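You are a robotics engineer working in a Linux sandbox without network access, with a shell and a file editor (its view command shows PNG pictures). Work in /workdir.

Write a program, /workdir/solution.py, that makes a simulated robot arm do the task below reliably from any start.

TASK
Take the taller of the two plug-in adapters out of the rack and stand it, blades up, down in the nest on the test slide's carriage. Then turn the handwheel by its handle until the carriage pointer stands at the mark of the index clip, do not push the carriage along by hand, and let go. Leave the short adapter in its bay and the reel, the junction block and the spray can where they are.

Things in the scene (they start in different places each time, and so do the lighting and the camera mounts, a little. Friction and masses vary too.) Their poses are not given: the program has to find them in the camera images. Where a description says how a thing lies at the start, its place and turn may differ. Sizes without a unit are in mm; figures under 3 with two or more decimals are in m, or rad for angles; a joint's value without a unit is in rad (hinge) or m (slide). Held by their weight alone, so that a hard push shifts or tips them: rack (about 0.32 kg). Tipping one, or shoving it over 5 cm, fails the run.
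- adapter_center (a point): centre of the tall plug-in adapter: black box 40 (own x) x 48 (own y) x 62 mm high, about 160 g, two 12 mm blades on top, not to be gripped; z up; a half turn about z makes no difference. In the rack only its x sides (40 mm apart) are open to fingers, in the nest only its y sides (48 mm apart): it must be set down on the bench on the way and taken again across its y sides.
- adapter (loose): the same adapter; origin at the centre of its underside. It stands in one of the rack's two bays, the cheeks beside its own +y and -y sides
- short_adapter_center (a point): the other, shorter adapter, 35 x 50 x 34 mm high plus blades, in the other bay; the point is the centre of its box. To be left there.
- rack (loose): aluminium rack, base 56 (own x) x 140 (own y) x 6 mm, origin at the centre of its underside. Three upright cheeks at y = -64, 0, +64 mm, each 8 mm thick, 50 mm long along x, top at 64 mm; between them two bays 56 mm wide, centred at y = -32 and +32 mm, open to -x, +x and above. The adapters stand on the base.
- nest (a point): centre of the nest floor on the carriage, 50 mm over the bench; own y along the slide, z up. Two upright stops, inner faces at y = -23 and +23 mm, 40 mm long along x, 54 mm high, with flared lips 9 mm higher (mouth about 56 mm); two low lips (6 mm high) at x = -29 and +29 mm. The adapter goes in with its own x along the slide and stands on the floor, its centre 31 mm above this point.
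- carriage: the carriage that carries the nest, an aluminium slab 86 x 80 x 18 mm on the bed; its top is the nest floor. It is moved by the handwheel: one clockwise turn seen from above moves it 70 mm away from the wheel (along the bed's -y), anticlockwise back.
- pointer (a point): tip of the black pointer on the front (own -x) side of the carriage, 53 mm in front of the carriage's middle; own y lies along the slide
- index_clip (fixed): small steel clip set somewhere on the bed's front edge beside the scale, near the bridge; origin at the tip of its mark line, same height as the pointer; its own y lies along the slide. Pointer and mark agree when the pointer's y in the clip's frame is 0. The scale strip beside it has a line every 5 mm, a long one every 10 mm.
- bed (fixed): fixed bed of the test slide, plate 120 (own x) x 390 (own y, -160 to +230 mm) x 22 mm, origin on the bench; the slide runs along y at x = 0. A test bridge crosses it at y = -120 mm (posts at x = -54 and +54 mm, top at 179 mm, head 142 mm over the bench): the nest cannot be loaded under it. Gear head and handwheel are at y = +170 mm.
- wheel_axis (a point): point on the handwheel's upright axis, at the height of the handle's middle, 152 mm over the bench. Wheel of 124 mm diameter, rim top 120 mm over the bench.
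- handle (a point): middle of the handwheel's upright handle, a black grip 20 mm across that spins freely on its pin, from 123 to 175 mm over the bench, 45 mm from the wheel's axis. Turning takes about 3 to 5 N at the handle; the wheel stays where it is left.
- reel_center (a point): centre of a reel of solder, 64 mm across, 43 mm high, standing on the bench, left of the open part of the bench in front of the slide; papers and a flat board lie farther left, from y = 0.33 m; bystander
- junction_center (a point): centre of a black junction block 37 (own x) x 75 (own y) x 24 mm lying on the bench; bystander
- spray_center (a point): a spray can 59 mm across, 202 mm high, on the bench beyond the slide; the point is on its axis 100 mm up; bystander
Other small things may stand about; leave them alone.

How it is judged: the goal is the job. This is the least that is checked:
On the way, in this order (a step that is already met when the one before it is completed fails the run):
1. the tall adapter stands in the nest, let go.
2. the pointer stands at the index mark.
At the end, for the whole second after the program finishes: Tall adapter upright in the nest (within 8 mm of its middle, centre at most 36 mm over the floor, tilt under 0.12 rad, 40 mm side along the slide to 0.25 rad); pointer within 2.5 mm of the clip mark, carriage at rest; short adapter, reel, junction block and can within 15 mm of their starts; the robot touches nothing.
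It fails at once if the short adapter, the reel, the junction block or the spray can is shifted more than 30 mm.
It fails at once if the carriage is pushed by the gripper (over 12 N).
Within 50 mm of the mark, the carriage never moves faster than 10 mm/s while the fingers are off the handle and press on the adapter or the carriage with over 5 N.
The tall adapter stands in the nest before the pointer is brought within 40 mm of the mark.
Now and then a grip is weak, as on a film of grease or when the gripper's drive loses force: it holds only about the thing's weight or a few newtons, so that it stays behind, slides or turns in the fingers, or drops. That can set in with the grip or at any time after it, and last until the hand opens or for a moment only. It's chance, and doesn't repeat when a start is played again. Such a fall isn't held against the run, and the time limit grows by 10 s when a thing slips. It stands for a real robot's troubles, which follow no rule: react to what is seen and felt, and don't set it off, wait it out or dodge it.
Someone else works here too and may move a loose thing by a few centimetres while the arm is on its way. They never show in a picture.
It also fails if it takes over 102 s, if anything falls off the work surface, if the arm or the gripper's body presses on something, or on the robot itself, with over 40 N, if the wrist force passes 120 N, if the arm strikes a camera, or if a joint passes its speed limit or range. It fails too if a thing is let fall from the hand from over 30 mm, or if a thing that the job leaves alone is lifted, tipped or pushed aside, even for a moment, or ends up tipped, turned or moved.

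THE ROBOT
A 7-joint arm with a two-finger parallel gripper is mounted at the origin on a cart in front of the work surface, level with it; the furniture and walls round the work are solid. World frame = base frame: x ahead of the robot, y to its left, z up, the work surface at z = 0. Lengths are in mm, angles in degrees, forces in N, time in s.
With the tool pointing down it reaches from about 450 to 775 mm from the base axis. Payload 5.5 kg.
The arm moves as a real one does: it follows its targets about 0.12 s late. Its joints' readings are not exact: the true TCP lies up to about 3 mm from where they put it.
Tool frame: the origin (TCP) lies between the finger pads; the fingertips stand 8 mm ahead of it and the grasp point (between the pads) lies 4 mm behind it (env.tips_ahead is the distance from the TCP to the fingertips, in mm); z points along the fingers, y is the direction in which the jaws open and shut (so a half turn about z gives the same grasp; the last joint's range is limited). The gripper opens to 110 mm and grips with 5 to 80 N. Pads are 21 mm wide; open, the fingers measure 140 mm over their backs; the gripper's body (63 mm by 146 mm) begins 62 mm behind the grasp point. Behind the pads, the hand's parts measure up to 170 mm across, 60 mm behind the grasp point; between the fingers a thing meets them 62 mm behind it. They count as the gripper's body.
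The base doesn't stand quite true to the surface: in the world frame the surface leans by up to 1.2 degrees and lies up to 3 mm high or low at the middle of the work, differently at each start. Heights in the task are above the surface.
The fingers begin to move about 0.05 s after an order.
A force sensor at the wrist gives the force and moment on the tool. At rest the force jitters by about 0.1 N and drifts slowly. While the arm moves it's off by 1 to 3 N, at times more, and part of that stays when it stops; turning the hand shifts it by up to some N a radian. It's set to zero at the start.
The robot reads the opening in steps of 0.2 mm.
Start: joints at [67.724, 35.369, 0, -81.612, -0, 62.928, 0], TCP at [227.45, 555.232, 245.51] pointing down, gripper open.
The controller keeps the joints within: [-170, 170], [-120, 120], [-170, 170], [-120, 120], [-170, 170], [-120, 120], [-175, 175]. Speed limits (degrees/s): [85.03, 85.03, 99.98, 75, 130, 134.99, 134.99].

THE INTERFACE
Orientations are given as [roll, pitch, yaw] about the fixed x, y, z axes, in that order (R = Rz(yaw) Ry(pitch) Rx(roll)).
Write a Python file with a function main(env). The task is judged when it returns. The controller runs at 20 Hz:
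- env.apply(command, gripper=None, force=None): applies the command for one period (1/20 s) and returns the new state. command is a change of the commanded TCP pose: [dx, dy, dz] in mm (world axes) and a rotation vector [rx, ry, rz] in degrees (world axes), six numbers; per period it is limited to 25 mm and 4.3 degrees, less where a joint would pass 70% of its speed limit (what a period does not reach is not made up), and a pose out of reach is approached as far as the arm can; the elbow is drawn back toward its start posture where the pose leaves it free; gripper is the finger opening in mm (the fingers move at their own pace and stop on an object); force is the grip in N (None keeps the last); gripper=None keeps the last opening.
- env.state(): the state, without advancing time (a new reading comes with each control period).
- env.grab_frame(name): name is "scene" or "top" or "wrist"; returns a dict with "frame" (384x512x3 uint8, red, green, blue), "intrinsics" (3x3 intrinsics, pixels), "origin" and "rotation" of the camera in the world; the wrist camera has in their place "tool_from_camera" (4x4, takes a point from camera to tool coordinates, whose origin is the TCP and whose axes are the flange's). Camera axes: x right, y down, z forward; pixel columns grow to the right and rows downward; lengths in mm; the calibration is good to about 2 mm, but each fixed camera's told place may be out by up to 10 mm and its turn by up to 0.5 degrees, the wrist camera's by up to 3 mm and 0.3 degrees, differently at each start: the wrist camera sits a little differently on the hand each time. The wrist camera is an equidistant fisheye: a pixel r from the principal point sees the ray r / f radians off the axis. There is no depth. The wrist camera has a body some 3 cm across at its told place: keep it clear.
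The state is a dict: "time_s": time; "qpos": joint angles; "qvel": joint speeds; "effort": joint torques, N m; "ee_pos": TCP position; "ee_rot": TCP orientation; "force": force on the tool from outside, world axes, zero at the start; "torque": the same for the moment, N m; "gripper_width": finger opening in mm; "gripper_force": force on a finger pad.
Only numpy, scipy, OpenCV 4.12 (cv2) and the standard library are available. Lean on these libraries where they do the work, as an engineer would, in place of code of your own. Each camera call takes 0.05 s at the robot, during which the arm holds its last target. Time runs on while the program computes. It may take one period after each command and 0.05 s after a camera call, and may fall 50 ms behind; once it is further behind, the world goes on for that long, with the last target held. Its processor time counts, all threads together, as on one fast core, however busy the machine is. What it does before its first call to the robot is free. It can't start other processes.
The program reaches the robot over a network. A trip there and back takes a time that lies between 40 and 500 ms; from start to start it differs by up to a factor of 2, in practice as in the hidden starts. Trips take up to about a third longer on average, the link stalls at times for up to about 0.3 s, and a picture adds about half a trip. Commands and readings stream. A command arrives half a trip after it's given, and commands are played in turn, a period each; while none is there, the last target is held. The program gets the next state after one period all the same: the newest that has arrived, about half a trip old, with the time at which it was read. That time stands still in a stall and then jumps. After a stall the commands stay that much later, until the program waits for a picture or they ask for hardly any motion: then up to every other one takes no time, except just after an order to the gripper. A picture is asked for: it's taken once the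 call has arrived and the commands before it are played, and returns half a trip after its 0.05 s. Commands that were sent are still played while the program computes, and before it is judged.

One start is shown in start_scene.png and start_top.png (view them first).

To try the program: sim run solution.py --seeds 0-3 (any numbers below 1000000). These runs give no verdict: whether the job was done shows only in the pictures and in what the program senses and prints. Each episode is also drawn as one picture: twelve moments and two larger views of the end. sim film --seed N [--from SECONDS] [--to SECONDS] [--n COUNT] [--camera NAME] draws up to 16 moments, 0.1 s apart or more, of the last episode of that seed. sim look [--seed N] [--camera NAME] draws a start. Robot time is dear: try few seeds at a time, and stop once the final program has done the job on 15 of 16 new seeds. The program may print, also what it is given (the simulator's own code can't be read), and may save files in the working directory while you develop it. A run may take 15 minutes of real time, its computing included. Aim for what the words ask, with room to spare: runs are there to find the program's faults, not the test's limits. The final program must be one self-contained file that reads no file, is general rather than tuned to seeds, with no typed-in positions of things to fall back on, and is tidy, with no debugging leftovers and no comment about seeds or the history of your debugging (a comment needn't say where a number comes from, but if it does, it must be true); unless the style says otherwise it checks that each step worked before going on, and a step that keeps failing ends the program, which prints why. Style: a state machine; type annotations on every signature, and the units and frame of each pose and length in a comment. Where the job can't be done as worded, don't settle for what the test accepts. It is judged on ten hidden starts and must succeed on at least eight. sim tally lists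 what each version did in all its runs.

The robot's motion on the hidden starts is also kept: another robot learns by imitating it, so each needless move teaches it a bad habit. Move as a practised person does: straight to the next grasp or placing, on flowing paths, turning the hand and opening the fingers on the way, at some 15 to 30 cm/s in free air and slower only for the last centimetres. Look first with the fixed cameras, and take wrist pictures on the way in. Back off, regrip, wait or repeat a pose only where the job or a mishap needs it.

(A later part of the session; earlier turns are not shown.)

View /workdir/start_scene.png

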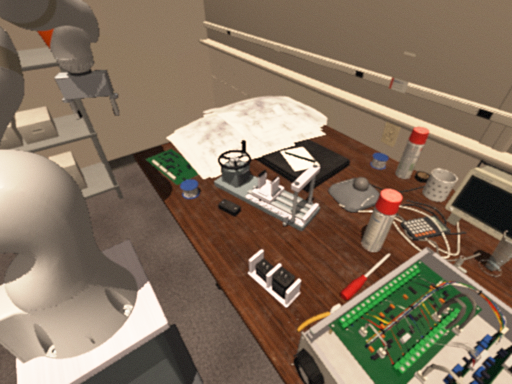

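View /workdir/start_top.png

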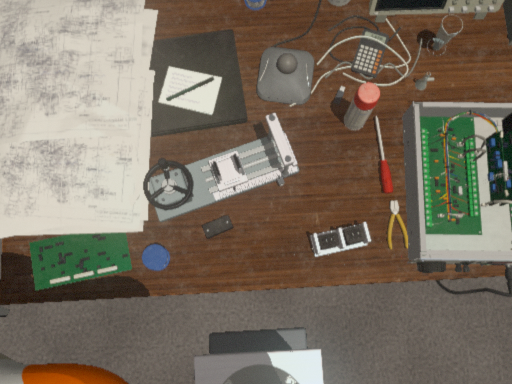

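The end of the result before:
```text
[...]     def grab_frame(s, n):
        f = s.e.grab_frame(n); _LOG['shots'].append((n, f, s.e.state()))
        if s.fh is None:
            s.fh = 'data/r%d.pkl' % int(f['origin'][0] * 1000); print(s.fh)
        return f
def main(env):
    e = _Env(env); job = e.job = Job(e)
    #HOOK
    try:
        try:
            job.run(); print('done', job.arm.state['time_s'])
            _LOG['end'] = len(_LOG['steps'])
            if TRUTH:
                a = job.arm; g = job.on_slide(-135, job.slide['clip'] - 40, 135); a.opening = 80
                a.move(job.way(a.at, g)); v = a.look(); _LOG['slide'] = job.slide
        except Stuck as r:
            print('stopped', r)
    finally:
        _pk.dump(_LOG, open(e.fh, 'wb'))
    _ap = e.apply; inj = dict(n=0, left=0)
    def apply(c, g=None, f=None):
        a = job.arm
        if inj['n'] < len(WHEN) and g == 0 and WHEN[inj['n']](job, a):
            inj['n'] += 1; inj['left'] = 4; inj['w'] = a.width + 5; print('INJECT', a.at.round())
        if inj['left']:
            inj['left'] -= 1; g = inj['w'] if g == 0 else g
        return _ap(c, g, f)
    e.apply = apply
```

```bash
cd /workdir && sed -n 296,620p solution.py
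```

```bash
cd /workdir && sed -n 620,932p solution.py
```

View /workdir/pics/part_0_166.png

```text
            in_camera = np.linalg.inv(view.camera) @ placed
            for tone, vertices in zip(body.tones, body.vertices):
                seen = carry(in_camera, vertices)
                if tone == Tone.UNKNOWN or seen[:, 2].min() < 10:
                    continue
                flat = (seen[:, :2] / seen[:, 2:]).astype(np.float32)
                ring = vertices[cv2.convexHull(flat, returnPoints=False)[:, 0]]
                sides = np.roll(ring, -1, 0) - ring
                lengths = np.linalg.norm(sides, axis=1)
                ends = np.cumsum(lengths)
                step = spacing * np.linalg.norm(seen[0]) / view.focal
                along = np.arange(step / 2, ends[-1], step)
                side = np.searchsorted(ends, along)
                tangent = sides[side] / lengths[side, None]
                point = ring[side] + tangent * (along - ends[side] + lengths[side])[:, None]
                rows.append(np.column_stack([point, tangent, np.full(len(side), index), np.full(len(side), tone)]))
        table = np.vstack(rows) if rows else np.zeros((0, 8))
        self.points, self.body, front = table[:, :3], table[:, 6].astype(int), table[:, 7].astype(int)
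        world = self.world(scene)
        pixels = view.project(world)
        tangent = view.project(self.world(scene, table[:, 3:6])) - pixels
        normal = tangent[:, ::-1] * [1, -1] / (np.linalg.norm(tangent, axis=1, keepdims=True) + 1e-9)
        rays = view.rays(pixels + 1.2 * normal)
        bodies = scene + view.hand
        ranges = np.vstack([body.ranges((view.eye - at[:3, 3]) @ at[:3, :3], rays @ at[:3, :3]) for body, at in bodies])
        nearest = ranges.min(0)
        behind = np.where(np.isfinite(nearest), np.concatenate([body.tones for body, _ in bodies])[ranges.argmin(0)], Tone.BENCH)
        channel, sign = EDGE_TABLE[front, behind].T
        distance = np.linalg.norm(world - view.eye, axis=1)
        in_frame = np.all((pixels > 3) & (pixels < np.array(view.frame.shape[1::-1]) - 4), axis=1)
        keep = (sign != 0) & in_frame & (nearest > distance * (1 - 3 / view.focal))
        self.points, self.body, self.normal = self.points[keep], self.body[keep], normal[keep]
        self.channel, self.sign = channel[keep], sign[keep, None]

    def world(self, scene: Scene, nudge: Any = 0) -> Array:
        """The points in the world (mm) when the bodies lie as in this scene."""
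        poses = np.array([placed for _, placed in scene])[self.body]
        return np.einsum("nij,nj->ni", poses[:, :3, :3], self.points + nudge) + poses[:, :3, 3]

    def pixels(self, scene: Scene) -> Array:
        """The points in the picture when the bodies lie as in this scene."""
        return self.view.project(self.world(scene))

    def match(self, scene: Scene, reach: float) -> tuple[Array, Array]:
        """The best picture edge within reach (pixels) across each point: its pixel and its contrast."""
        offsets = np.arange(-reach - 2, reach + 2.1, 0.5)
        pixels = self.pixels(scene)
        profile = self.view.sample(self.channel, pixels[:, None] + offsets[:, None] * self.normal[:, None])
        strength = self.sign * contrast(profile[:, :-6], profile[:, 6:])[:, 1:-1]
        best = (strength * (1 - 0.4 * (offsets[4:-4] / reach) ** 2)).argmax(1)
        window = best[:, None] + np.arange(8)
        slope = np.maximum(np.take_along_axis(self.sign * np.diff(profile), window, 1), 0) ** 2 + 1e-6
        shift = (slope * (offsets[window] + 0.25)).sum(1) / slope.sum(1)
        return pixels + shift[:, None] * self.normal, strength[np.arange(len(best)), best]


@dataclass
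class Fit:
    """A model fitted to a picture."""
    params: Params
    body: Array  # for each outline point, the index of its body
    found: Array  # for each outline point, whether the picture has an edge there

    def support(self, *bodies: int) -> float:
        """Share of the outline (of the given bodies, or of all) that the picture confirms."""
        found = self.found[np.isin(self.body, bodies)] if bodies else self.found
        return float(found.sum() / (len(found) + 1))


def scan(view: View, model: Model, guess: Params, grid: dict[str, Array], *bodies: int) -> Params:
    """Try every combination of offsets in the grid and return the values whose outline fits best."""
    outline = Outline(view, model(guess), spacing=4)
    use = np.flatnonzero(np.isin(outline.body, bodies) | (not bodies))
    use = use[::len(use) // 120 + 1]
    if not len(use):
        return guess
    pixels = outline.pixels(model(guess))
    rates = np.stack([outline.pixels(model({**guess, k: guess[k] + 1})) - pixels for k in grid], 1)[use]
    offsets = np.stack(np.meshgrid(*grid.values()), -1).reshape(-1, len(grid))
    moved = (pixels[use, None] + offsets @ rates).astype(np.float32)
    across = (outline.normal[use, None] * (3 if view.fisheye else 1.5)).astype(np.float32)
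    inner, outer = (view.sample(outline.channel[use], moved + side * across) for side in (-1, 1))
    score = np.clip(outline.sign[use] * contrast(inner, outer), -0.2, 0.5).sum(0)
    return {**guess, **{k: guess[k] + offset for k, offset in zip(grid, offsets[score.argmax()])}}


def refine(view: View, model: Model, guess: Params, spread: Params, reaches: Sequence[float] = (5, 3, 2)) -> Fit:
    """Pull the outline onto the picture's edges. Spread names the free values and how well they are known."""
    names, sigma = list(spread), np.array(list(spread.values()))
    prior = np.array([guess[name] for name in names])
    values, params = prior, guess
    for reach in reaches:
        outline = Outline(view, model(params))
        if len(outline.body) < 10:
            return Fit(params, outline.body, np.zeros(len(outline.body), bool))
        edges, strength = outline.match(model(params), reach)
        weight = np.clip((strength - 0.1) / 0.25, 0, 1)

        def misses(trial: Params) -> Array:
            return ((outline.pixels(model(trial)) - edges) * outline.normal).sum(1)

        miss = misses(params)
        rates = np.column_stack([misses({**params, k: params[k] + 0.1}) - miss for k in names]) / 0.1
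        matrix = np.vstack([rates * weight[:, None], np.diag(1 / sigma)])
        start = np.concatenate([miss * weight, (values - prior) / sigma])
        change = least_squares(lambda d: start + matrix @ d, np.zeros(len(names)), lambda d: matrix.copy(),
                               loss="cauchy", f_scale=reach / 4, max_nfev=12).x
        values = values + change
        params = {**guess, **dict(zip(names, values))}
    return Fit(params, outline.body, (np.abs(miss + rates @ change) < 1) & (strength > 0.15))


def discover(view: View, model: Model, guess: Params, yaws: Iterable[float]) -> list[Params]:
    """Match drawings of a model at the given yaws (degrees) to the top picture; places in reach, best first."""
    colours = {Tone.BENCH: (20, 120), Tone.LIGHT: (170, 120), Tone.BLACK: (50, 40), Tone.STEEL: (90, 100)}
    picture = cv2.pyrDown(np.minimum(np.moveaxis(view.channels, 0, -1), np.float32([190, 120])))
    places = view.on_plane(2.0 * np.moveaxis(np.indices(picture.shape[:2])[::-1], 0, -1), guess["z"])
    in_reach = ((places[..., 0] > REACH[0] - 110) & (np.hypot(places[..., 0], places[..., 1]) < REACH[1])).astype(np.uint8)
    origin = view.project(placed(guess)[:3, 3])
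    found = []
    for yaw in yaws:
        shapes = [(view.project(points), tone) for points, tone in solids(model({**guess, "yaw": yaw}))]
        corners = np.vstack([pixels for pixels, _ in shapes])
        left, up = np.ceil((origin - corners.min(0)) / 2 + 2).astype(int)  # the origin in the halved drawing
        corner = origin - 2 * np.array([left, up])
        drawing = np.full((*(corners.max(0) + 4 - corner).astype(int)[::-1], 2), colours[Tone.BENCH], np.float32)
        for pixels, tone in shapes:
            if tone in colours:
                cv2.fillConvexPoly(drawing, cv2.convexHull((pixels - corner).round().astype(np.int32)), colours[tone])
        scores = cv2.matchTemplate(picture, cv2.pyrDown(drawing), cv2.TM_CCOEFF_NORMED)
        _, score, _, (column, row) = cv2.minMaxLoc(scores, in_reach[up:up + len(scores), left:left + scores.shape[1]])
        x, y, _ = places[row + up, column + left]
        found.append((score, {**guess, "x": x, "y": y, "yaw": yaw}))
    return [params for _, params in sorted(found, key=lambda item: -item[0])]


def span(half: float, step: float) -> Array:
    """Offsets from -half to +half."""
    return np.arange(-half, half + step / 2, step)


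def best(fits: Iterable[Fit], *bodies: int) -> Fit:
    """The fit whose outline (of the given bodies, or of all) the picture confirms most."""
    return max(fits, key=lambda fit: fit.support(*bodies))


def find_slide(top: View) -> Fit:
    """The slide with its carriage, clip and handle in the top picture."""
    def shifted(p: Params) -> Params:
        x, y, _ = carry(placed(p), [p["across"], p["along"], 0])
        return {**p, "x": x, "y": y, "across": 0, "along": 0}

    drawn_at = dict(x=np.mean(REACH), y=0, z=0, yaw=0, lean_x=0, lean_y=0, carriage=0, clip=-95, wheel=0, across=0, along=0)
    near = dict(across=span(12, 4), along=span(100, 4), yaw=span(4, 2))
    guesses = [shifted(scan(top, lambda p: bed_model(shifted(p)), guess, near))
               for guess in discover(top, bed_model, drawn_at, span(48, 6))[:3]]
    p = best(refine(top, bed_model, guess, dict(x=10, y=10, yaw=5), (3, 2)) for guess in guesses).params
    p = scan(top, slide_model, p, dict(carriage=span(70, 2)), Slide.CARRIAGE)
    p = scan(top, slide_model, p, dict(clip=span(30, 2)), Slide.CLIP)
    return refine(top, slide_model, find_handle(top, slide_model, p), dict(x=5, y=5, z=5, yaw=3, carriage=5, clip=5, wheel=5), (2, 2))


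def find_handle(view: View, model: Model, p: Params) -> Params:
    """The wheel's bearing, when nothing is known of it: first the spokes, then which one has the handle."""
    turned = [scan(view, model, {**p, "wheel": wheel}, dict(wheel=span(20, 4)), Slide.SPOKES) for wheel in (0, 40, 80)]
    p = best((refine(view, model, guess, dict(wheel=5), (3,)) for guess in turned), Slide.SPOKES).params
    return best((refine(view, model, {**p, "wheel": p["wheel"] + spoke}, dict(wheel=2), (2,)) for spoke in (0, 120, 240)),
                Slide.HANDLE).params


def find_rack(top: View) -> Fit:
    """The rack in the top picture, turned so that the tall adapter is in the model's -y bay."""
    drawn_at = dict(x=REACH[0], y=0, z=0, yaw=0, lean_x=0, lean_y=0, tall_x=0, tall_y=0, tall_yaw=0, short_x=0, short_y=0)
    near = dict(x=span(10, 2), y=span(10, 2), yaw=span(8, 2))
    guesses = [{**guess, "yaw": guess["yaw"] + half}
               for guess in discover(top, rack_model, drawn_at, range(-90, 90, 10))[:2] for half in (0, 180)]
    return best(refine(top, rack_model, scan(top, rack_model, guess, near), dict(x=5, y=5, yaw=5, tall_x=2, short_x=2), (2, 2))
                for guess in guesses)


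def fit_rack(view: View, rack: Params) -> Fit:
    """The rack and its adapters in a wrist picture; it may have been moved by some centimetres."""
    guess = scan(view, rack_model, rack, dict(x=span(56, 4), y=span(56, 4), yaw=span(15, 5)))
    guess = scan(view, rack_model, guess, dict(x=span(10, 2), y=span(10, 2), yaw=span(6, 2)))
    guess = scan(view, rack_model, guess, dict(tall_x=span(16, 1)), Rack.TALL)
    return refine(view, rack_model, guess, dict(x=8, y=8, z=4, yaw=5, lean_x=0.4, lean_y=0.4, tall_x=4, tall_y=2,
                                                tall_yaw=2, short_x=4, short_y=2), (7, 4, 2))


def fit_nest_and_load(view: View, slide: Params, tool: Array, in_hand: Array) -> Fit:
    """The slide, and the adapter in the hand above it, in a wrist picture.

    held_* place the adapter's underside in a frame at the TCP that has z up and the jaws along y.
    """
    level = pose(*tool[:3, 3], heading(tool))
    x, _, z = carry(np.linalg.inv(level) @ tool, in_hand[:3, 3])

    def model(p: Params) -> Scene:
        return [*slide_model(p), (TALL, level @ pose(pitch=p["held_pitch"]) @ pose(p["held_x"], p["held_y"], p["held_z"]))]

    guess = {**slide, "held_x": x, "held_y": 0, "held_z": z, "held_pitch": 0}
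    guess = scan(view, model, guess, dict(x=span(36, 2), y=span(36, 2)), Slide.BED, Slide.CARRIAGE, Slide.RIM)
    spread = dict(x=6, y=6, z=4, yaw=1, lean_x=0.5, lean_y=0.5, carriage=1, clip=1, wheel=3, held_x=3, held_y=3, held_z=3)
    fit = refine(view, model, guess, spread, (8, 4, 2))
    if fit.support(Slide.ADAPTER) > 0.68:
        return fit
    shifted = [scan(view, model, {**fit.params, "held_x": x, "held_z": z, "held_pitch": pitch},
                    dict(held_x=span(10, 1), held_z=span(24, 2)), Slide.ADAPTER) for pitch in span(24, 8)]
    return best([fit, *(refine(view, model, p, dict(held_x=4, held_y=2, held_z=4, held_pitch=4), (6, 3, 2)) for p in shifted)],
                Slide.ADAPTER)


def fit_loaded_slide(view: View, slide: Params) -> Fit:
    """The slide and the adapter in its nest, in a wrist picture."""
    guess = scan(view, slide_model, slide, dict(x=span(16, 2), y=span(16, 2)))
    guess = {**guess, "seat_x": 0, "seat_y": 0, "seat_z": 0, "seat_tilt": 0}
    guess = scan(view, loaded_slide_model, guess, dict(seat_x=span(16, 2), seat_y=span(3, 1.5)), Slide.ADAPTER)
    return refine(view, loaded_slide_model, guess, dict(x=3, y=3, z=3, yaw=1, lean_x=0.4, lean_y=0.4, carriage=3, clip=3,
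                                                        wheel=5, seat_x=3, seat_y=2, seat_z=2, seat_tilt=2))


def fit_adapter(view: View, guess: Params, doubt: float) -> Fit:
    """The adapter on the bench in a wrist picture, within doubt (mm) of the guess."""
    guess = scan(view, adapter_model, guess, dict(x=span(doubt, doubt / 7), y=span(doubt, doubt / 7), yaw=span(12, 6)))
    return refine(view, adapter_model, guess, dict(x=8, y=8, z=3, yaw=8), (8, 4, 2))


def read_gap(view: View, p: Params) -> float:
    """How far (mm) the pointer is along the bed's +y from the mark.

    The clip is seen far off and aslant, so its place is set right by the scale's long lines next to it.
    """
    along = p["clip"] + np.arange(5, 45, 0.2)
    points = np.stack(np.broadcast_arrays(np.linspace(-51, -47, 6)[:, None], along, 25.3), -1)
    shade = np.log(view.sample(np.full(6, LIGHTNESS), view.project(carry(placed(p), points))).mean(0) + 10)
    lines = np.clip(median_filter(shade, 25, mode="nearest") - shade, -0.03, 0.08)
    misplaced = np.angle(lines @ np.exp(2j * np.pi * along / 10)) / (2 * np.pi) * 10
    return p["carriage"] - (p["clip"] - misplaced)


def gap_from_top(top: View, slide: Params) -> Optional[float]:
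    """The same gap (mm), coarsely, for a loaded carriage near the mark; None if the arm hides it."""
    guess = scan(top, loaded_slide_model, {**slide, "carriage": slide["clip"]}, dict(carriage=span(15, 1)), Slide.CARRIAGE, Slide.ADAPTER)
    fit = refine(top, loaded_slide_model, guess, dict(carriage=5), (2, 2))
    seen = min(fit.support(Slide.CARRIAGE, Slide.ADAPTER), fit.support(Slide.CLIP)) > 0.65
    return fit.params["carriage"] - fit.params["clip"] if seen else None


# ---------------------------------------------------------------- planning

CELL = 6.0  # mm, side of a cell of the bench map
GRID = np.moveaxis(np.mgrid[250:850:CELL, -500:500:CELL], 0, -1)  # world x, y (mm) of each cell


def covered(view: View, parts: Sequence[tuple[Array, Tone]], pixels: Array) -> Array:
    """Which of the pixels lie on or next to these parts."""
    mask = np.zeros(view.frame.shape[:2], np.uint8)
    for points, _ in parts:
        cv2.fillConvexPoly(mask, cv2.convexHull(view.project(points).round().astype(np.int32)), 1)
    return cv2.remap(cv2.dilate(mask, np.ones((7, 7))), pixels, None, cv2.INTER_NEAREST, borderValue=1) > 0


def find_clutter(top: View, known: Scene, bed: Array) -> Array:
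    """Heights (mm) on the bench map of whatever is neither bare wood nor a known thing.

    Narrow things count as a little higher than the junction block. Bulky ones count as the reel,
    or as the spray can if they stand off the bridge's end of the bed (a world pose).
    """
    pixels = top.project(np.dstack([GRID, np.full(GRID.shape[:2], 12.0)])).astype(np.float32)
    colour = cv2.remap(cv2.GaussianBlur(top.frame, (3, 3), 0), pixels, None, cv2.INTER_LINEAR).astype(float) + 1
    hue = colour / colour.sum(2, keepdims=True)
    wood = np.median(hue[(hue[..., 0] > hue[..., 1] + 0.02) & (hue[..., 1] > hue[..., 2])], 0)
    strange = np.linalg.norm(hue - wood, axis=2) > 0.55 * np.linalg.norm(wood - 1 / 3)
    strange = (strange & ~covered(top, solids(known), pixels)).astype(np.uint8)
    things, bulky = (cv2.morphologyEx(strange, cv2.MORPH_OPEN, cv2.getStructuringElement(cv2.MORPH_ELLIPSE, (cells, cells)))
                     for cells in (3, 7))
    past_bridge = ((GRID - bed[:2, 3]) @ bed[:2, 1] < -100) & (GRID[..., 0] > REACH[0] - 90)
    return np.where(things & cv2.dilate(bulky, np.ones((5, 5))), np.where(past_bridge, 205.0, 45.0), things * 28.0)


def find_dropped(view: View, known: Scene, clutter: Array, bench: float) -> Fit:
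    """The adapter, standing or lying on the bench (at world z = bench, mm), where a wrist picture shows a new black thing."""
    pixels = view.project(np.dstack([GRID, np.full(GRID.shape[:2], bench + 30)])).astype(np.float32)
    warmth = cv2.remap(view.channels[WARMTH], pixels, None, cv2.INTER_LINEAR)
    others = covered(view, [part for part in solids(known) if part[1] == Tone.BLACK] + solids(view.hand), pixels)
    others |= cv2.dilate(clutter, np.ones((3, 3))) > 0
    ordinary = np.median(warmth[~others])
    darkness = cv2.blur(np.where(others, 0, np.maximum(ordinary - warmth, 0) ** 2), (7, 7))
    attitudes = [(0, 0, yaw) for yaw in range(0, 180, 30)] + [(90, side, yaw) for side in (0, 90) for yaw in range(0, 360, 30)]
    fits = []
    for _ in range(3):
        x, y = GRID.reshape(-1, 2)[darkness.argmax()]
        darkness[np.linalg.norm(GRID - [x, y], axis=2) < 50] = 0
        fits += [fit_adapter(view, dict(x=x, y=y, z=bench, yaw=yaw, lean_x=0, lean_y=0, tipped=tipped, side=side), 24)
                 for tipped, side, yaw in attitudes]
        if best(fits).support() > 0.7:
            break
    return best(fits)


def obstacle_tops(clutter: Array, known: Scene) -> Array:
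    """World points (mm) on top of everything that stands on the bench."""
    heights = np.zeros(clutter.shape, np.float32)
    for points, _ in solids(known):
        cells = ((points[:, 1::-1] - GRID[0, 0, ::-1]) / CELL).round().astype(np.int32)
        cv2.fillConvexPoly(heights, cv2.convexHull(cells), float(points[:, 2].max()))
    heights = np.maximum(heights, clutter)
    return np.column_stack([GRID[heights > 0], heights[heights > 0]])


# The hand as upright cylinders round the TCP: (radius, height of the underside over the TCP), mm
Hand = Sequence[tuple[float, float]]
EMPTY_HAND = ((57.0, -8.0), (90.0, 64.0), (96.0, 112.0))
LOADED_HAND = ((31.0, -GRIP_HEIGHT), (42.0, -8.0), *EMPTY_HAND[1:])


# The open hand and the wrist as balls, for grasps at any attitude: tool-frame x, y, z and radius, mm
HAND_BALLS = np.array([*[(0, y, z, 12) for y in (-46, 46) for z in (-2, -22, -44)], *[(0, y, -96, 34) for y in (-54, -18, 18, 54)],
                       (-78, 6, -129, 22), (0, 0, -160, 55), (0, 0, -215, 70), (0, 0, -275, 80)], float)
TOOL_LENGTH, SHOULDER_HEIGHT, SHORTEST_ARM = 275.5, 360.0, 420.0  # mm: TCP to wrist, world z, shoulder to wrist


def room_at(at: Array, tops: Array) -> float:
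    """Distance (mm) between the open hand at a station and the nearest thing on the bench."""
    balls = carry(tool_pose(at), HAND_BALLS[:, :3])
```

```text
    balls = carry(tool_pose(at), HAND_BALLS[:, :3])
    distance = np.hypot(cdist(balls[:, :2], tops[:, :2]), np.maximum(balls[:, 2:] - tops[:, 2], 0))
    return float((distance - HAND_BALLS[:, 3:]).min())


def route(start: Array, goal: Array, tops: Array, hand: Hand) -> list[Array]:
    """Stations from start to goal: straight, but bent round the base and arched over what is in the way."""
    share = np.linspace(0, 1, 25)
    line = start + share[:, None] * (goal - start)
    radius = np.linalg.norm(line[:, :2], axis=1)
    bend = np.max((min(REACH[0] - 15, radius[0], radius[-1]) - radius[1:-1]) / np.sin(np.pi * share[1:-1]))
    line[:, :2] *= (1 + max(bend, 0) * np.sin(np.pi * share) / radius)[:, None]
    distance = cdist(line[:, :2], tops[:, :2])
    needed = np.max([np.where(distance < wide + 20, tops[:, 2] - low + 12, 0).max(1) for wide, low in hand], axis=0)
    line[1:-1, 2] = np.maximum(line[1:-1, 2], needed[1:-1])
    profile = np.vstack([np.column_stack([share, line[:, 2]]), [0.5, -100]])
    arch = np.sort(ConvexHull(profile).vertices)[:-1]
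    line[:, 2] = np.interp(share, share[arch], line[arch, 2])
    return list(line[np.union1d(arch, [6, 12, 18] if bend > 0 else arch)[1:]])


def choose_spot(tops: Array, bed: Array, start: Array, goal: Array) -> Array:
    """World x, y (mm) of a place with room to turn the hand, near the way from start to goal."""
    spots = GRID[::2, ::2].reshape(-1, 2)
    spots = spots[(np.linalg.norm(spots, axis=1) > REACH[0] - 55) & ((spots - bed[:2, 3]) @ bed[:2, 0] < 40)]
    room = np.min([KDTree(tops[tops[:, 2] > GRIP_HEIGHT + low - 6, :2]).query(spots)[0] - wide for wide, low in EMPTY_HAND]
                  + [KDTree(tops[:, :2]).query(spots)[0] - LOADED_HAND[0][0]], axis=0)
    way = np.linalg.norm(spots - start[:2], axis=1) + np.linalg.norm(spots - goal[:2], axis=1)
    behind_bridge = ((spots - bed[:2, 3]) @ bed[:2, :2] * [1, -1] > [-150, 130]).all(1)
    cramped = np.maximum(REACH[0] - 25 - np.linalg.norm(spots, axis=1), 0)
    choice = np.argmin(way + 150 * behind_bridge + 8 * cramped + 6 * np.maximum(22 - room, 0) + 40 * np.maximum(10 - room, 0))
    if room[choice] < 0:
        raise Stuck("there is no room on the bench to change the grip")
    return spots[choice]


def sidestep(grip: Array, tops: Array) -> tuple[Array, float]:
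    """Shift a grasp along its jaws just enough for the gripper's body to pass what stands beside it.

    The closing fingers then draw the thing over to the hand. Returns the station and the shift (mm).
    """
    level = pose(*grip[:4])
    beside = carry(np.linalg.inv(level), tops[tops[:, 2] > grip[2] + 56])[:, :2]
    shifts = np.array(sorted(span(24, 2), key=abs))
    room = np.array([(np.abs(beside - [0, shift]) - [31.5, 73]).max(1).min() for shift in shifts])
    shift = shifts[np.minimum(room, 11).argmax()]
    return station(carry(level, [0, shift, 0]), grip[3]), abs(shift)


def choose_tilt(tops: Array, spot: Array) -> Array:
    """Station near a free spot (world x, y) at which the hand, laid well over, stands a lying adapter nearly upright."""
    options = []
    for x, y, yaw in product(spot[0] + span(30, 15), spot[1] + span(120, 30), range(-285, -230, 10)):
        at = station(np.array([x, y, 42.0]), yaw, 68)
        wrist = carry(pose(*at, 180), [0, 0, -TOOL_LENGTH])
        if np.linalg.norm(wrist - [0, 0, SHOULDER_HEIGHT]) > SHORTEST_ARM and np.hypot(x, y) > REACH[0] - 25:
            options.append((min(room_at(at, tops), cdist([[x, y]], tops[:, :2]).min() - 45), at))
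    room, at = max(options, key=lambda option: option[0])
    if room < 5:
        raise Stuck("there is no room to stand the adapter up")
    return at


def hand_yaw(yaw: float, place: Array, preferred: float) -> float:
    """Of the two hand yaws (degrees) that give the same grasp, the one nearer the preferred that the last joint allows."""
    middle = np.degrees(np.arctan2(place[1], place[0])) - 180
    return nearest_turn(yaw, np.clip(preferred, middle - 72, middle + 72), 180)


def heading(thing: Array) -> float:
    """Yaw (degrees) of a pose's x axis in the world."""
    return float(np.degrees(np.arctan2(thing[1, 0], thing[0, 0])))


def station(place: Array, yaw: float, pitch: float = 0) -> Array:
    """A station from a world point (mm) and the hand's yaw and pitch (degrees)."""
    return np.array([*place, yaw, pitch])


def raised(at: Array, height: float) -> Array:
    """The station that lies height (mm) higher."""
    return at + [0, 0, height, 0, 0]


def descent(grip: Array, height: float = 45) -> Legs:
    """Legs that come straight down on a station from a height (mm) above it, slowly at the end."""
    return [(raised(grip, height), FAST), (raised(grip, 22), FAST), (grip, NEAR)]


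def tool_pose(at: Array) -> Array:
    """World pose of the TCP at a station. Close to the base the hand leans just enough to spare the elbow's range."""
    tool = pose(*at[:3], at[3], at[4], 180)
    wrist = tool[:3, 3] - TOOL_LENGTH * tool[:3, 2]
    radius = np.hypot(*wrist[:2])
    lack = np.sqrt(max(SHORTEST_ARM ** 2 - (wrist[2] - SHOULDER_HEIGHT) ** 2, 0)) - radius
    if lack > 0:
        tool[:3, :3] = Rotation.from_rotvec(np.array([-wrist[1], wrist[0], 0]) / radius * lack / TOOL_LENGTH).as_matrix() @ tool[:3, :3]
    return tool


def timed_path(start: Array, legs: Legs, blend: float = 22) -> Array:
    """One station per period along legs of (station, speed in mm/s), corners rounded over blend (mm), from rest to rest."""
    scale = np.array([1, 1, 1, 2, 4])  # mm that one unit of each coordinate counts for
    corners, speeds = [start * scale], []
    for at, speed in legs:
        if np.linalg.norm(at * scale - corners[-1]) > 0.05:
            corners.append(at * scale)
            speeds.append(speed)
    if not speeds:
        return start[None]
    ends = np.concatenate([[0], np.cumsum(np.linalg.norm(np.diff(corners, axis=0), axis=1))])
    along = np.linspace(0, ends[-1], max(int(ends[-1]), 8) + 1)
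    line = np.column_stack([np.interp(along, ends, column) for column in np.array(corners).T])
    width = min(int(blend / along[1] / 2), len(along) - 1)
    padded = np.pad(line, ((width, width), (0, 0)), "reflect", reflect_type="odd")
    line = uniform_filter1d(padded, 2 * width + 1, axis=0)[width:width + len(along)]
    rate = np.gradient(line, along, axis=0)
    limit = np.minimum.reduce([
        np.array(speeds)[np.clip(np.searchsorted(ends, along) - 1, 0, len(speeds) - 1)] / (np.linalg.norm(rate[:, :3], axis=1) + 1e-6),
        TURN_RATE * scale[3] / (np.linalg.norm(rate[:, 3:], axis=1) + 1e-6),
        np.sqrt(1.5 * ACCELERATION / (np.linalg.norm(np.gradient(rate, along, axis=0), axis=1) + 1e-6))])
    samples = timed(along, limit)
    return np.column_stack([np.interp(samples, along, column) for column in line.T]) / scale


def timed(along: Array, limit: Array) -> Array:
    """Distance (mm) covered after each period on a path with these speed limits (mm/s), from rest to rest."""
    squared = np.concatenate([[0], limit[1:-1] ** 2, [0]])
    ramp = 2 * ACCELERATION * along
    squared = np.minimum(np.minimum.accumulate(squared - ramp) + ramp, np.minimum.accumulate((squared + ramp)[::-1])[::-1] - ramp)
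    speed = np.sqrt(np.maximum(squared, 0))
    clock = np.concatenate([[0], np.cumsum(2 * np.diff(along) / (speed[1:] + speed[:-1]))])
    return np.interp(np.linspace(0, clock[-1], int(np.ceil(clock[-1] / PERIOD)) + 1)[1:], clock, along)


# ---------------------------------------------------------------- the arm

Watch = Callable[[], bool]  # true when a move has to stop


class Arm:
    """Streams stations to the robot and keeps its latest readings."""

    def __init__(self, env: Any) -> None:
        self.env = env
        self.state = env.state()
        self.opening, self.grip = OPEN, FIRM  # mm, N: what the gripper is told
        self.command = self.tool  # world pose that the TCP is told
        self.at = station(self.command[:3, 3], heading(self.command))  # the same as a station

    @property
    def tool(self) -> Array:
        """World pose of the TCP, as last read."""
        return pose(*self.state["ee_pos"], *self.state["ee_rot"][::-1])

    @property
    def width(self) -> float:
        """Finger opening (mm), as last read."""
        return self.state["gripper_width"]

    def step(self, at: Array) -> None:
        """Command a station for one period."""
        target = tool_pose(at)
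        turn = Rotation.from_matrix(target[:3, :3] @ self.command[:3, :3].T).as_rotvec(degrees=True)
        self.state = self.env.apply([*(target[:3, 3] - self.command[:3, 3]), *turn], self.opening, self.grip)
        self.at, self.command = at, target

    def move(self, legs: Legs, watch: Watch = lambda: False) -> bool:
        """Flow along legs of (station, speed in mm/s). Brakes and returns False if the watch fires."""
        for at in timed_path(self.at, legs):
            stride = at - self.at
            self.step(at)
            if watch():
                for share in (0.6, 0.25) if np.linalg.norm(stride[:3]) > NEAR * PERIOD * 1.1 else ():
                    self.step(self.at + share * stride)
                return False
        return True

    def wait(self, done: Watch, longest: float) -> bool:
        """Hold still until done, for at most longest (s)."""
        for _ in range(round(longest / PERIOD)):
            self.step(self.at)
            if done():
                return True
        return False

    def pause(self, duration: float) -> None:
        """Hold still for a time (s)."""
        self.wait(lambda: False, duration)

    def look(self) -> View:
        """A wrist picture, taken as the arm comes to rest. Also takes over its pose if the controller cut a move short."""
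        def at_rest() -> bool:
            return np.abs(self.state["qvel"]).max() < 3

        self.pause(0.15)
        shot = self.env.grab_frame("wrist")
        self.state = self.env.state()
        if at_rest() or self.wait(at_rest, 0.6):
            miss = np.linalg.inv(self.command) @ self.tool
            if np.linalg.norm(miss[:3, 3]) > 1.5 or Rotation.from_matrix(miss[:3, :3]).magnitude() > np.radians(1):
                self.command = self.tool
                self.at = station(self.command[:3, 3], nearest_turn(heading(self.command), self.at[3], 360))
        return View(shot, self.tool, self.width)

    def close(self, width: float, force: float) -> bool:
        """Grip with a force (N); true if the fingers come to rest on something of this width (mm)."""
        self.pause(0.05)
        self.opening, self.grip = 0.0, force
        widths = [self.width]

        def closed() -> bool:
            widths.append(self.width)
            return self.state["gripper_force"] > 0.3 * force and abs(widths[-1] - widths[-2]) < 0.5 or self.width < 2

        self.wait(closed, 1.6)
        return abs(self.width - width) < 3

    def release(self) -> None:
        """Open the fingers and give them the time to part."""
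        self.opening = OPEN
        self.pause(0.1)

    def pushed(self, force: float) -> Watch:
        """A watch for the force on the tool changing by more than this (N) from now."""
        before = np.array(self.state["force"])
        return lambda: np.linalg.norm(self.state["force"] - before) > force

    def lost(self, width: float) -> bool:
        """Whether the fingers no longer hold a thing of this width (mm)."""
        return abs(self.width - width) > 4

    def touch_down(self, legs: Legs, rest: Array, width: float) -> None:
        """Carry a thing of this width (mm) along the legs and down to about the station rest; stops when it lands or slips."""
        lifts: list[float] = []

        def lost_or_landed() -> bool:
            over = self.at[2] - rest[2]
            if over < 16 and np.linalg.norm(self.at[:2] - rest[:2]) < 2:
                self.grip = SOFT
            lifts.append(self.state["force"][2])
            return self.lost(width) or len(lifts) > 6 and lifts[-1] - np.median(lifts[-12:-2]) > (3.5 if over < 8 else 8)

        self.move([*legs, (raised(rest, 7), NEAR), (raised(rest, -6), CREEP)], lost_or_landed)


# ---------------------------------------------------------------- the job

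class State(Enum):
    SURVEY = auto()
    TAKE_FROM_RACK = auto()
    SET_DOWN = auto()
    REGRIP = auto()
    LOAD_NEST = auto()
    READ_SLIDE = auto()
    CRANK = auto()
    CHECK_MARK = auto()
    DONE = auto()
    # after a mishap only
    SEARCH = auto()
    PICK_UP = auto()
    STAND_UP = auto()


class Job:
    """The state machine. Each state is the method of its name, which returns the next state."""

    def __init__(self, env: Any) -> None:
        self.env = env
        self.arm = Arm(env)
        self.visits: Counter[State] = Counter()
        self.rack: Params = {}  # world frame, as last seen
        self.slide: Params = {}  # world frame, as last seen
        self.slide_from_top: Params = {}  # world frame, as the top camera saw it at the start
        self.clutter = np.zeros(GRID.shape[:2])  # mm high, on the bench map
        self.adapter = np.eye(4)  # world pose in which the adapter was last seen or left
        self.in_hand = np.eye(4)  # pose of the held adapter in the tool frame
        self.jaw_offset = 0.0  # mm along the bed's x by which the wrist camera misplaces the middle of the jaws
        self.goal_wheel = 0.0  # degrees: the wheel's bearing, turns included, that puts the pointer at the mark

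    def run(self) -> None:
        """Step through the states until the job is done."""
        state = State.SURVEY
        while state is not State.DONE:
            self.visits[state] += 1
            if self.visits[state] > ATTEMPTS:
                raise Stuck(f"{state.name} keeps failing")
            print(f"{self.arm.state['time_s']:5.1f} s  {state.name}")
            state = getattr(self, state.name.lower())()

    def fixtures(self) -> Scene:
        """The slide, the rack and the short adapter."""
        rack, _, short = rack_model(self.rack)
        return [*slide_model(self.slide), rack, short]

    def tops(self) -> Array:
        """World points (mm) on top of everything but the tall adapter."""
        return obstacle_tops(self.clutter, self.fixtures())

    def way(self, start: Array, goal: Array, hand: Hand = EMPTY_HAND) -> Legs:
        """Legs through free air between two stations."""
        return [(at, FAST) for at in route(start, goal, self.tops(), hand)]

    def on_slide(self, x: float, y: float, z: float) -> Array:
        """The station at a point (mm) of the bed's frame, jaws across the slide and the camera toward the wheel."""
        return station(carry(placed(self.slide), [x, y, z]), self.slide["yaw"] - 90)

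    def handle_station(self, wheel: float, radius: float = CRANK) -> Array:
        """The station at handle height, at a bearing (degrees) and radius (mm) from the wheel's axis."""
        x, y = radius * np.cos(np.radians(wheel)), radius * np.sin(np.radians(wheel))
        return self.on_slide(x - self.jaw_offset, WHEEL_Y + y, HANDLE_HEIGHT)

    def grasp_station(self, width: float) -> Array:
```

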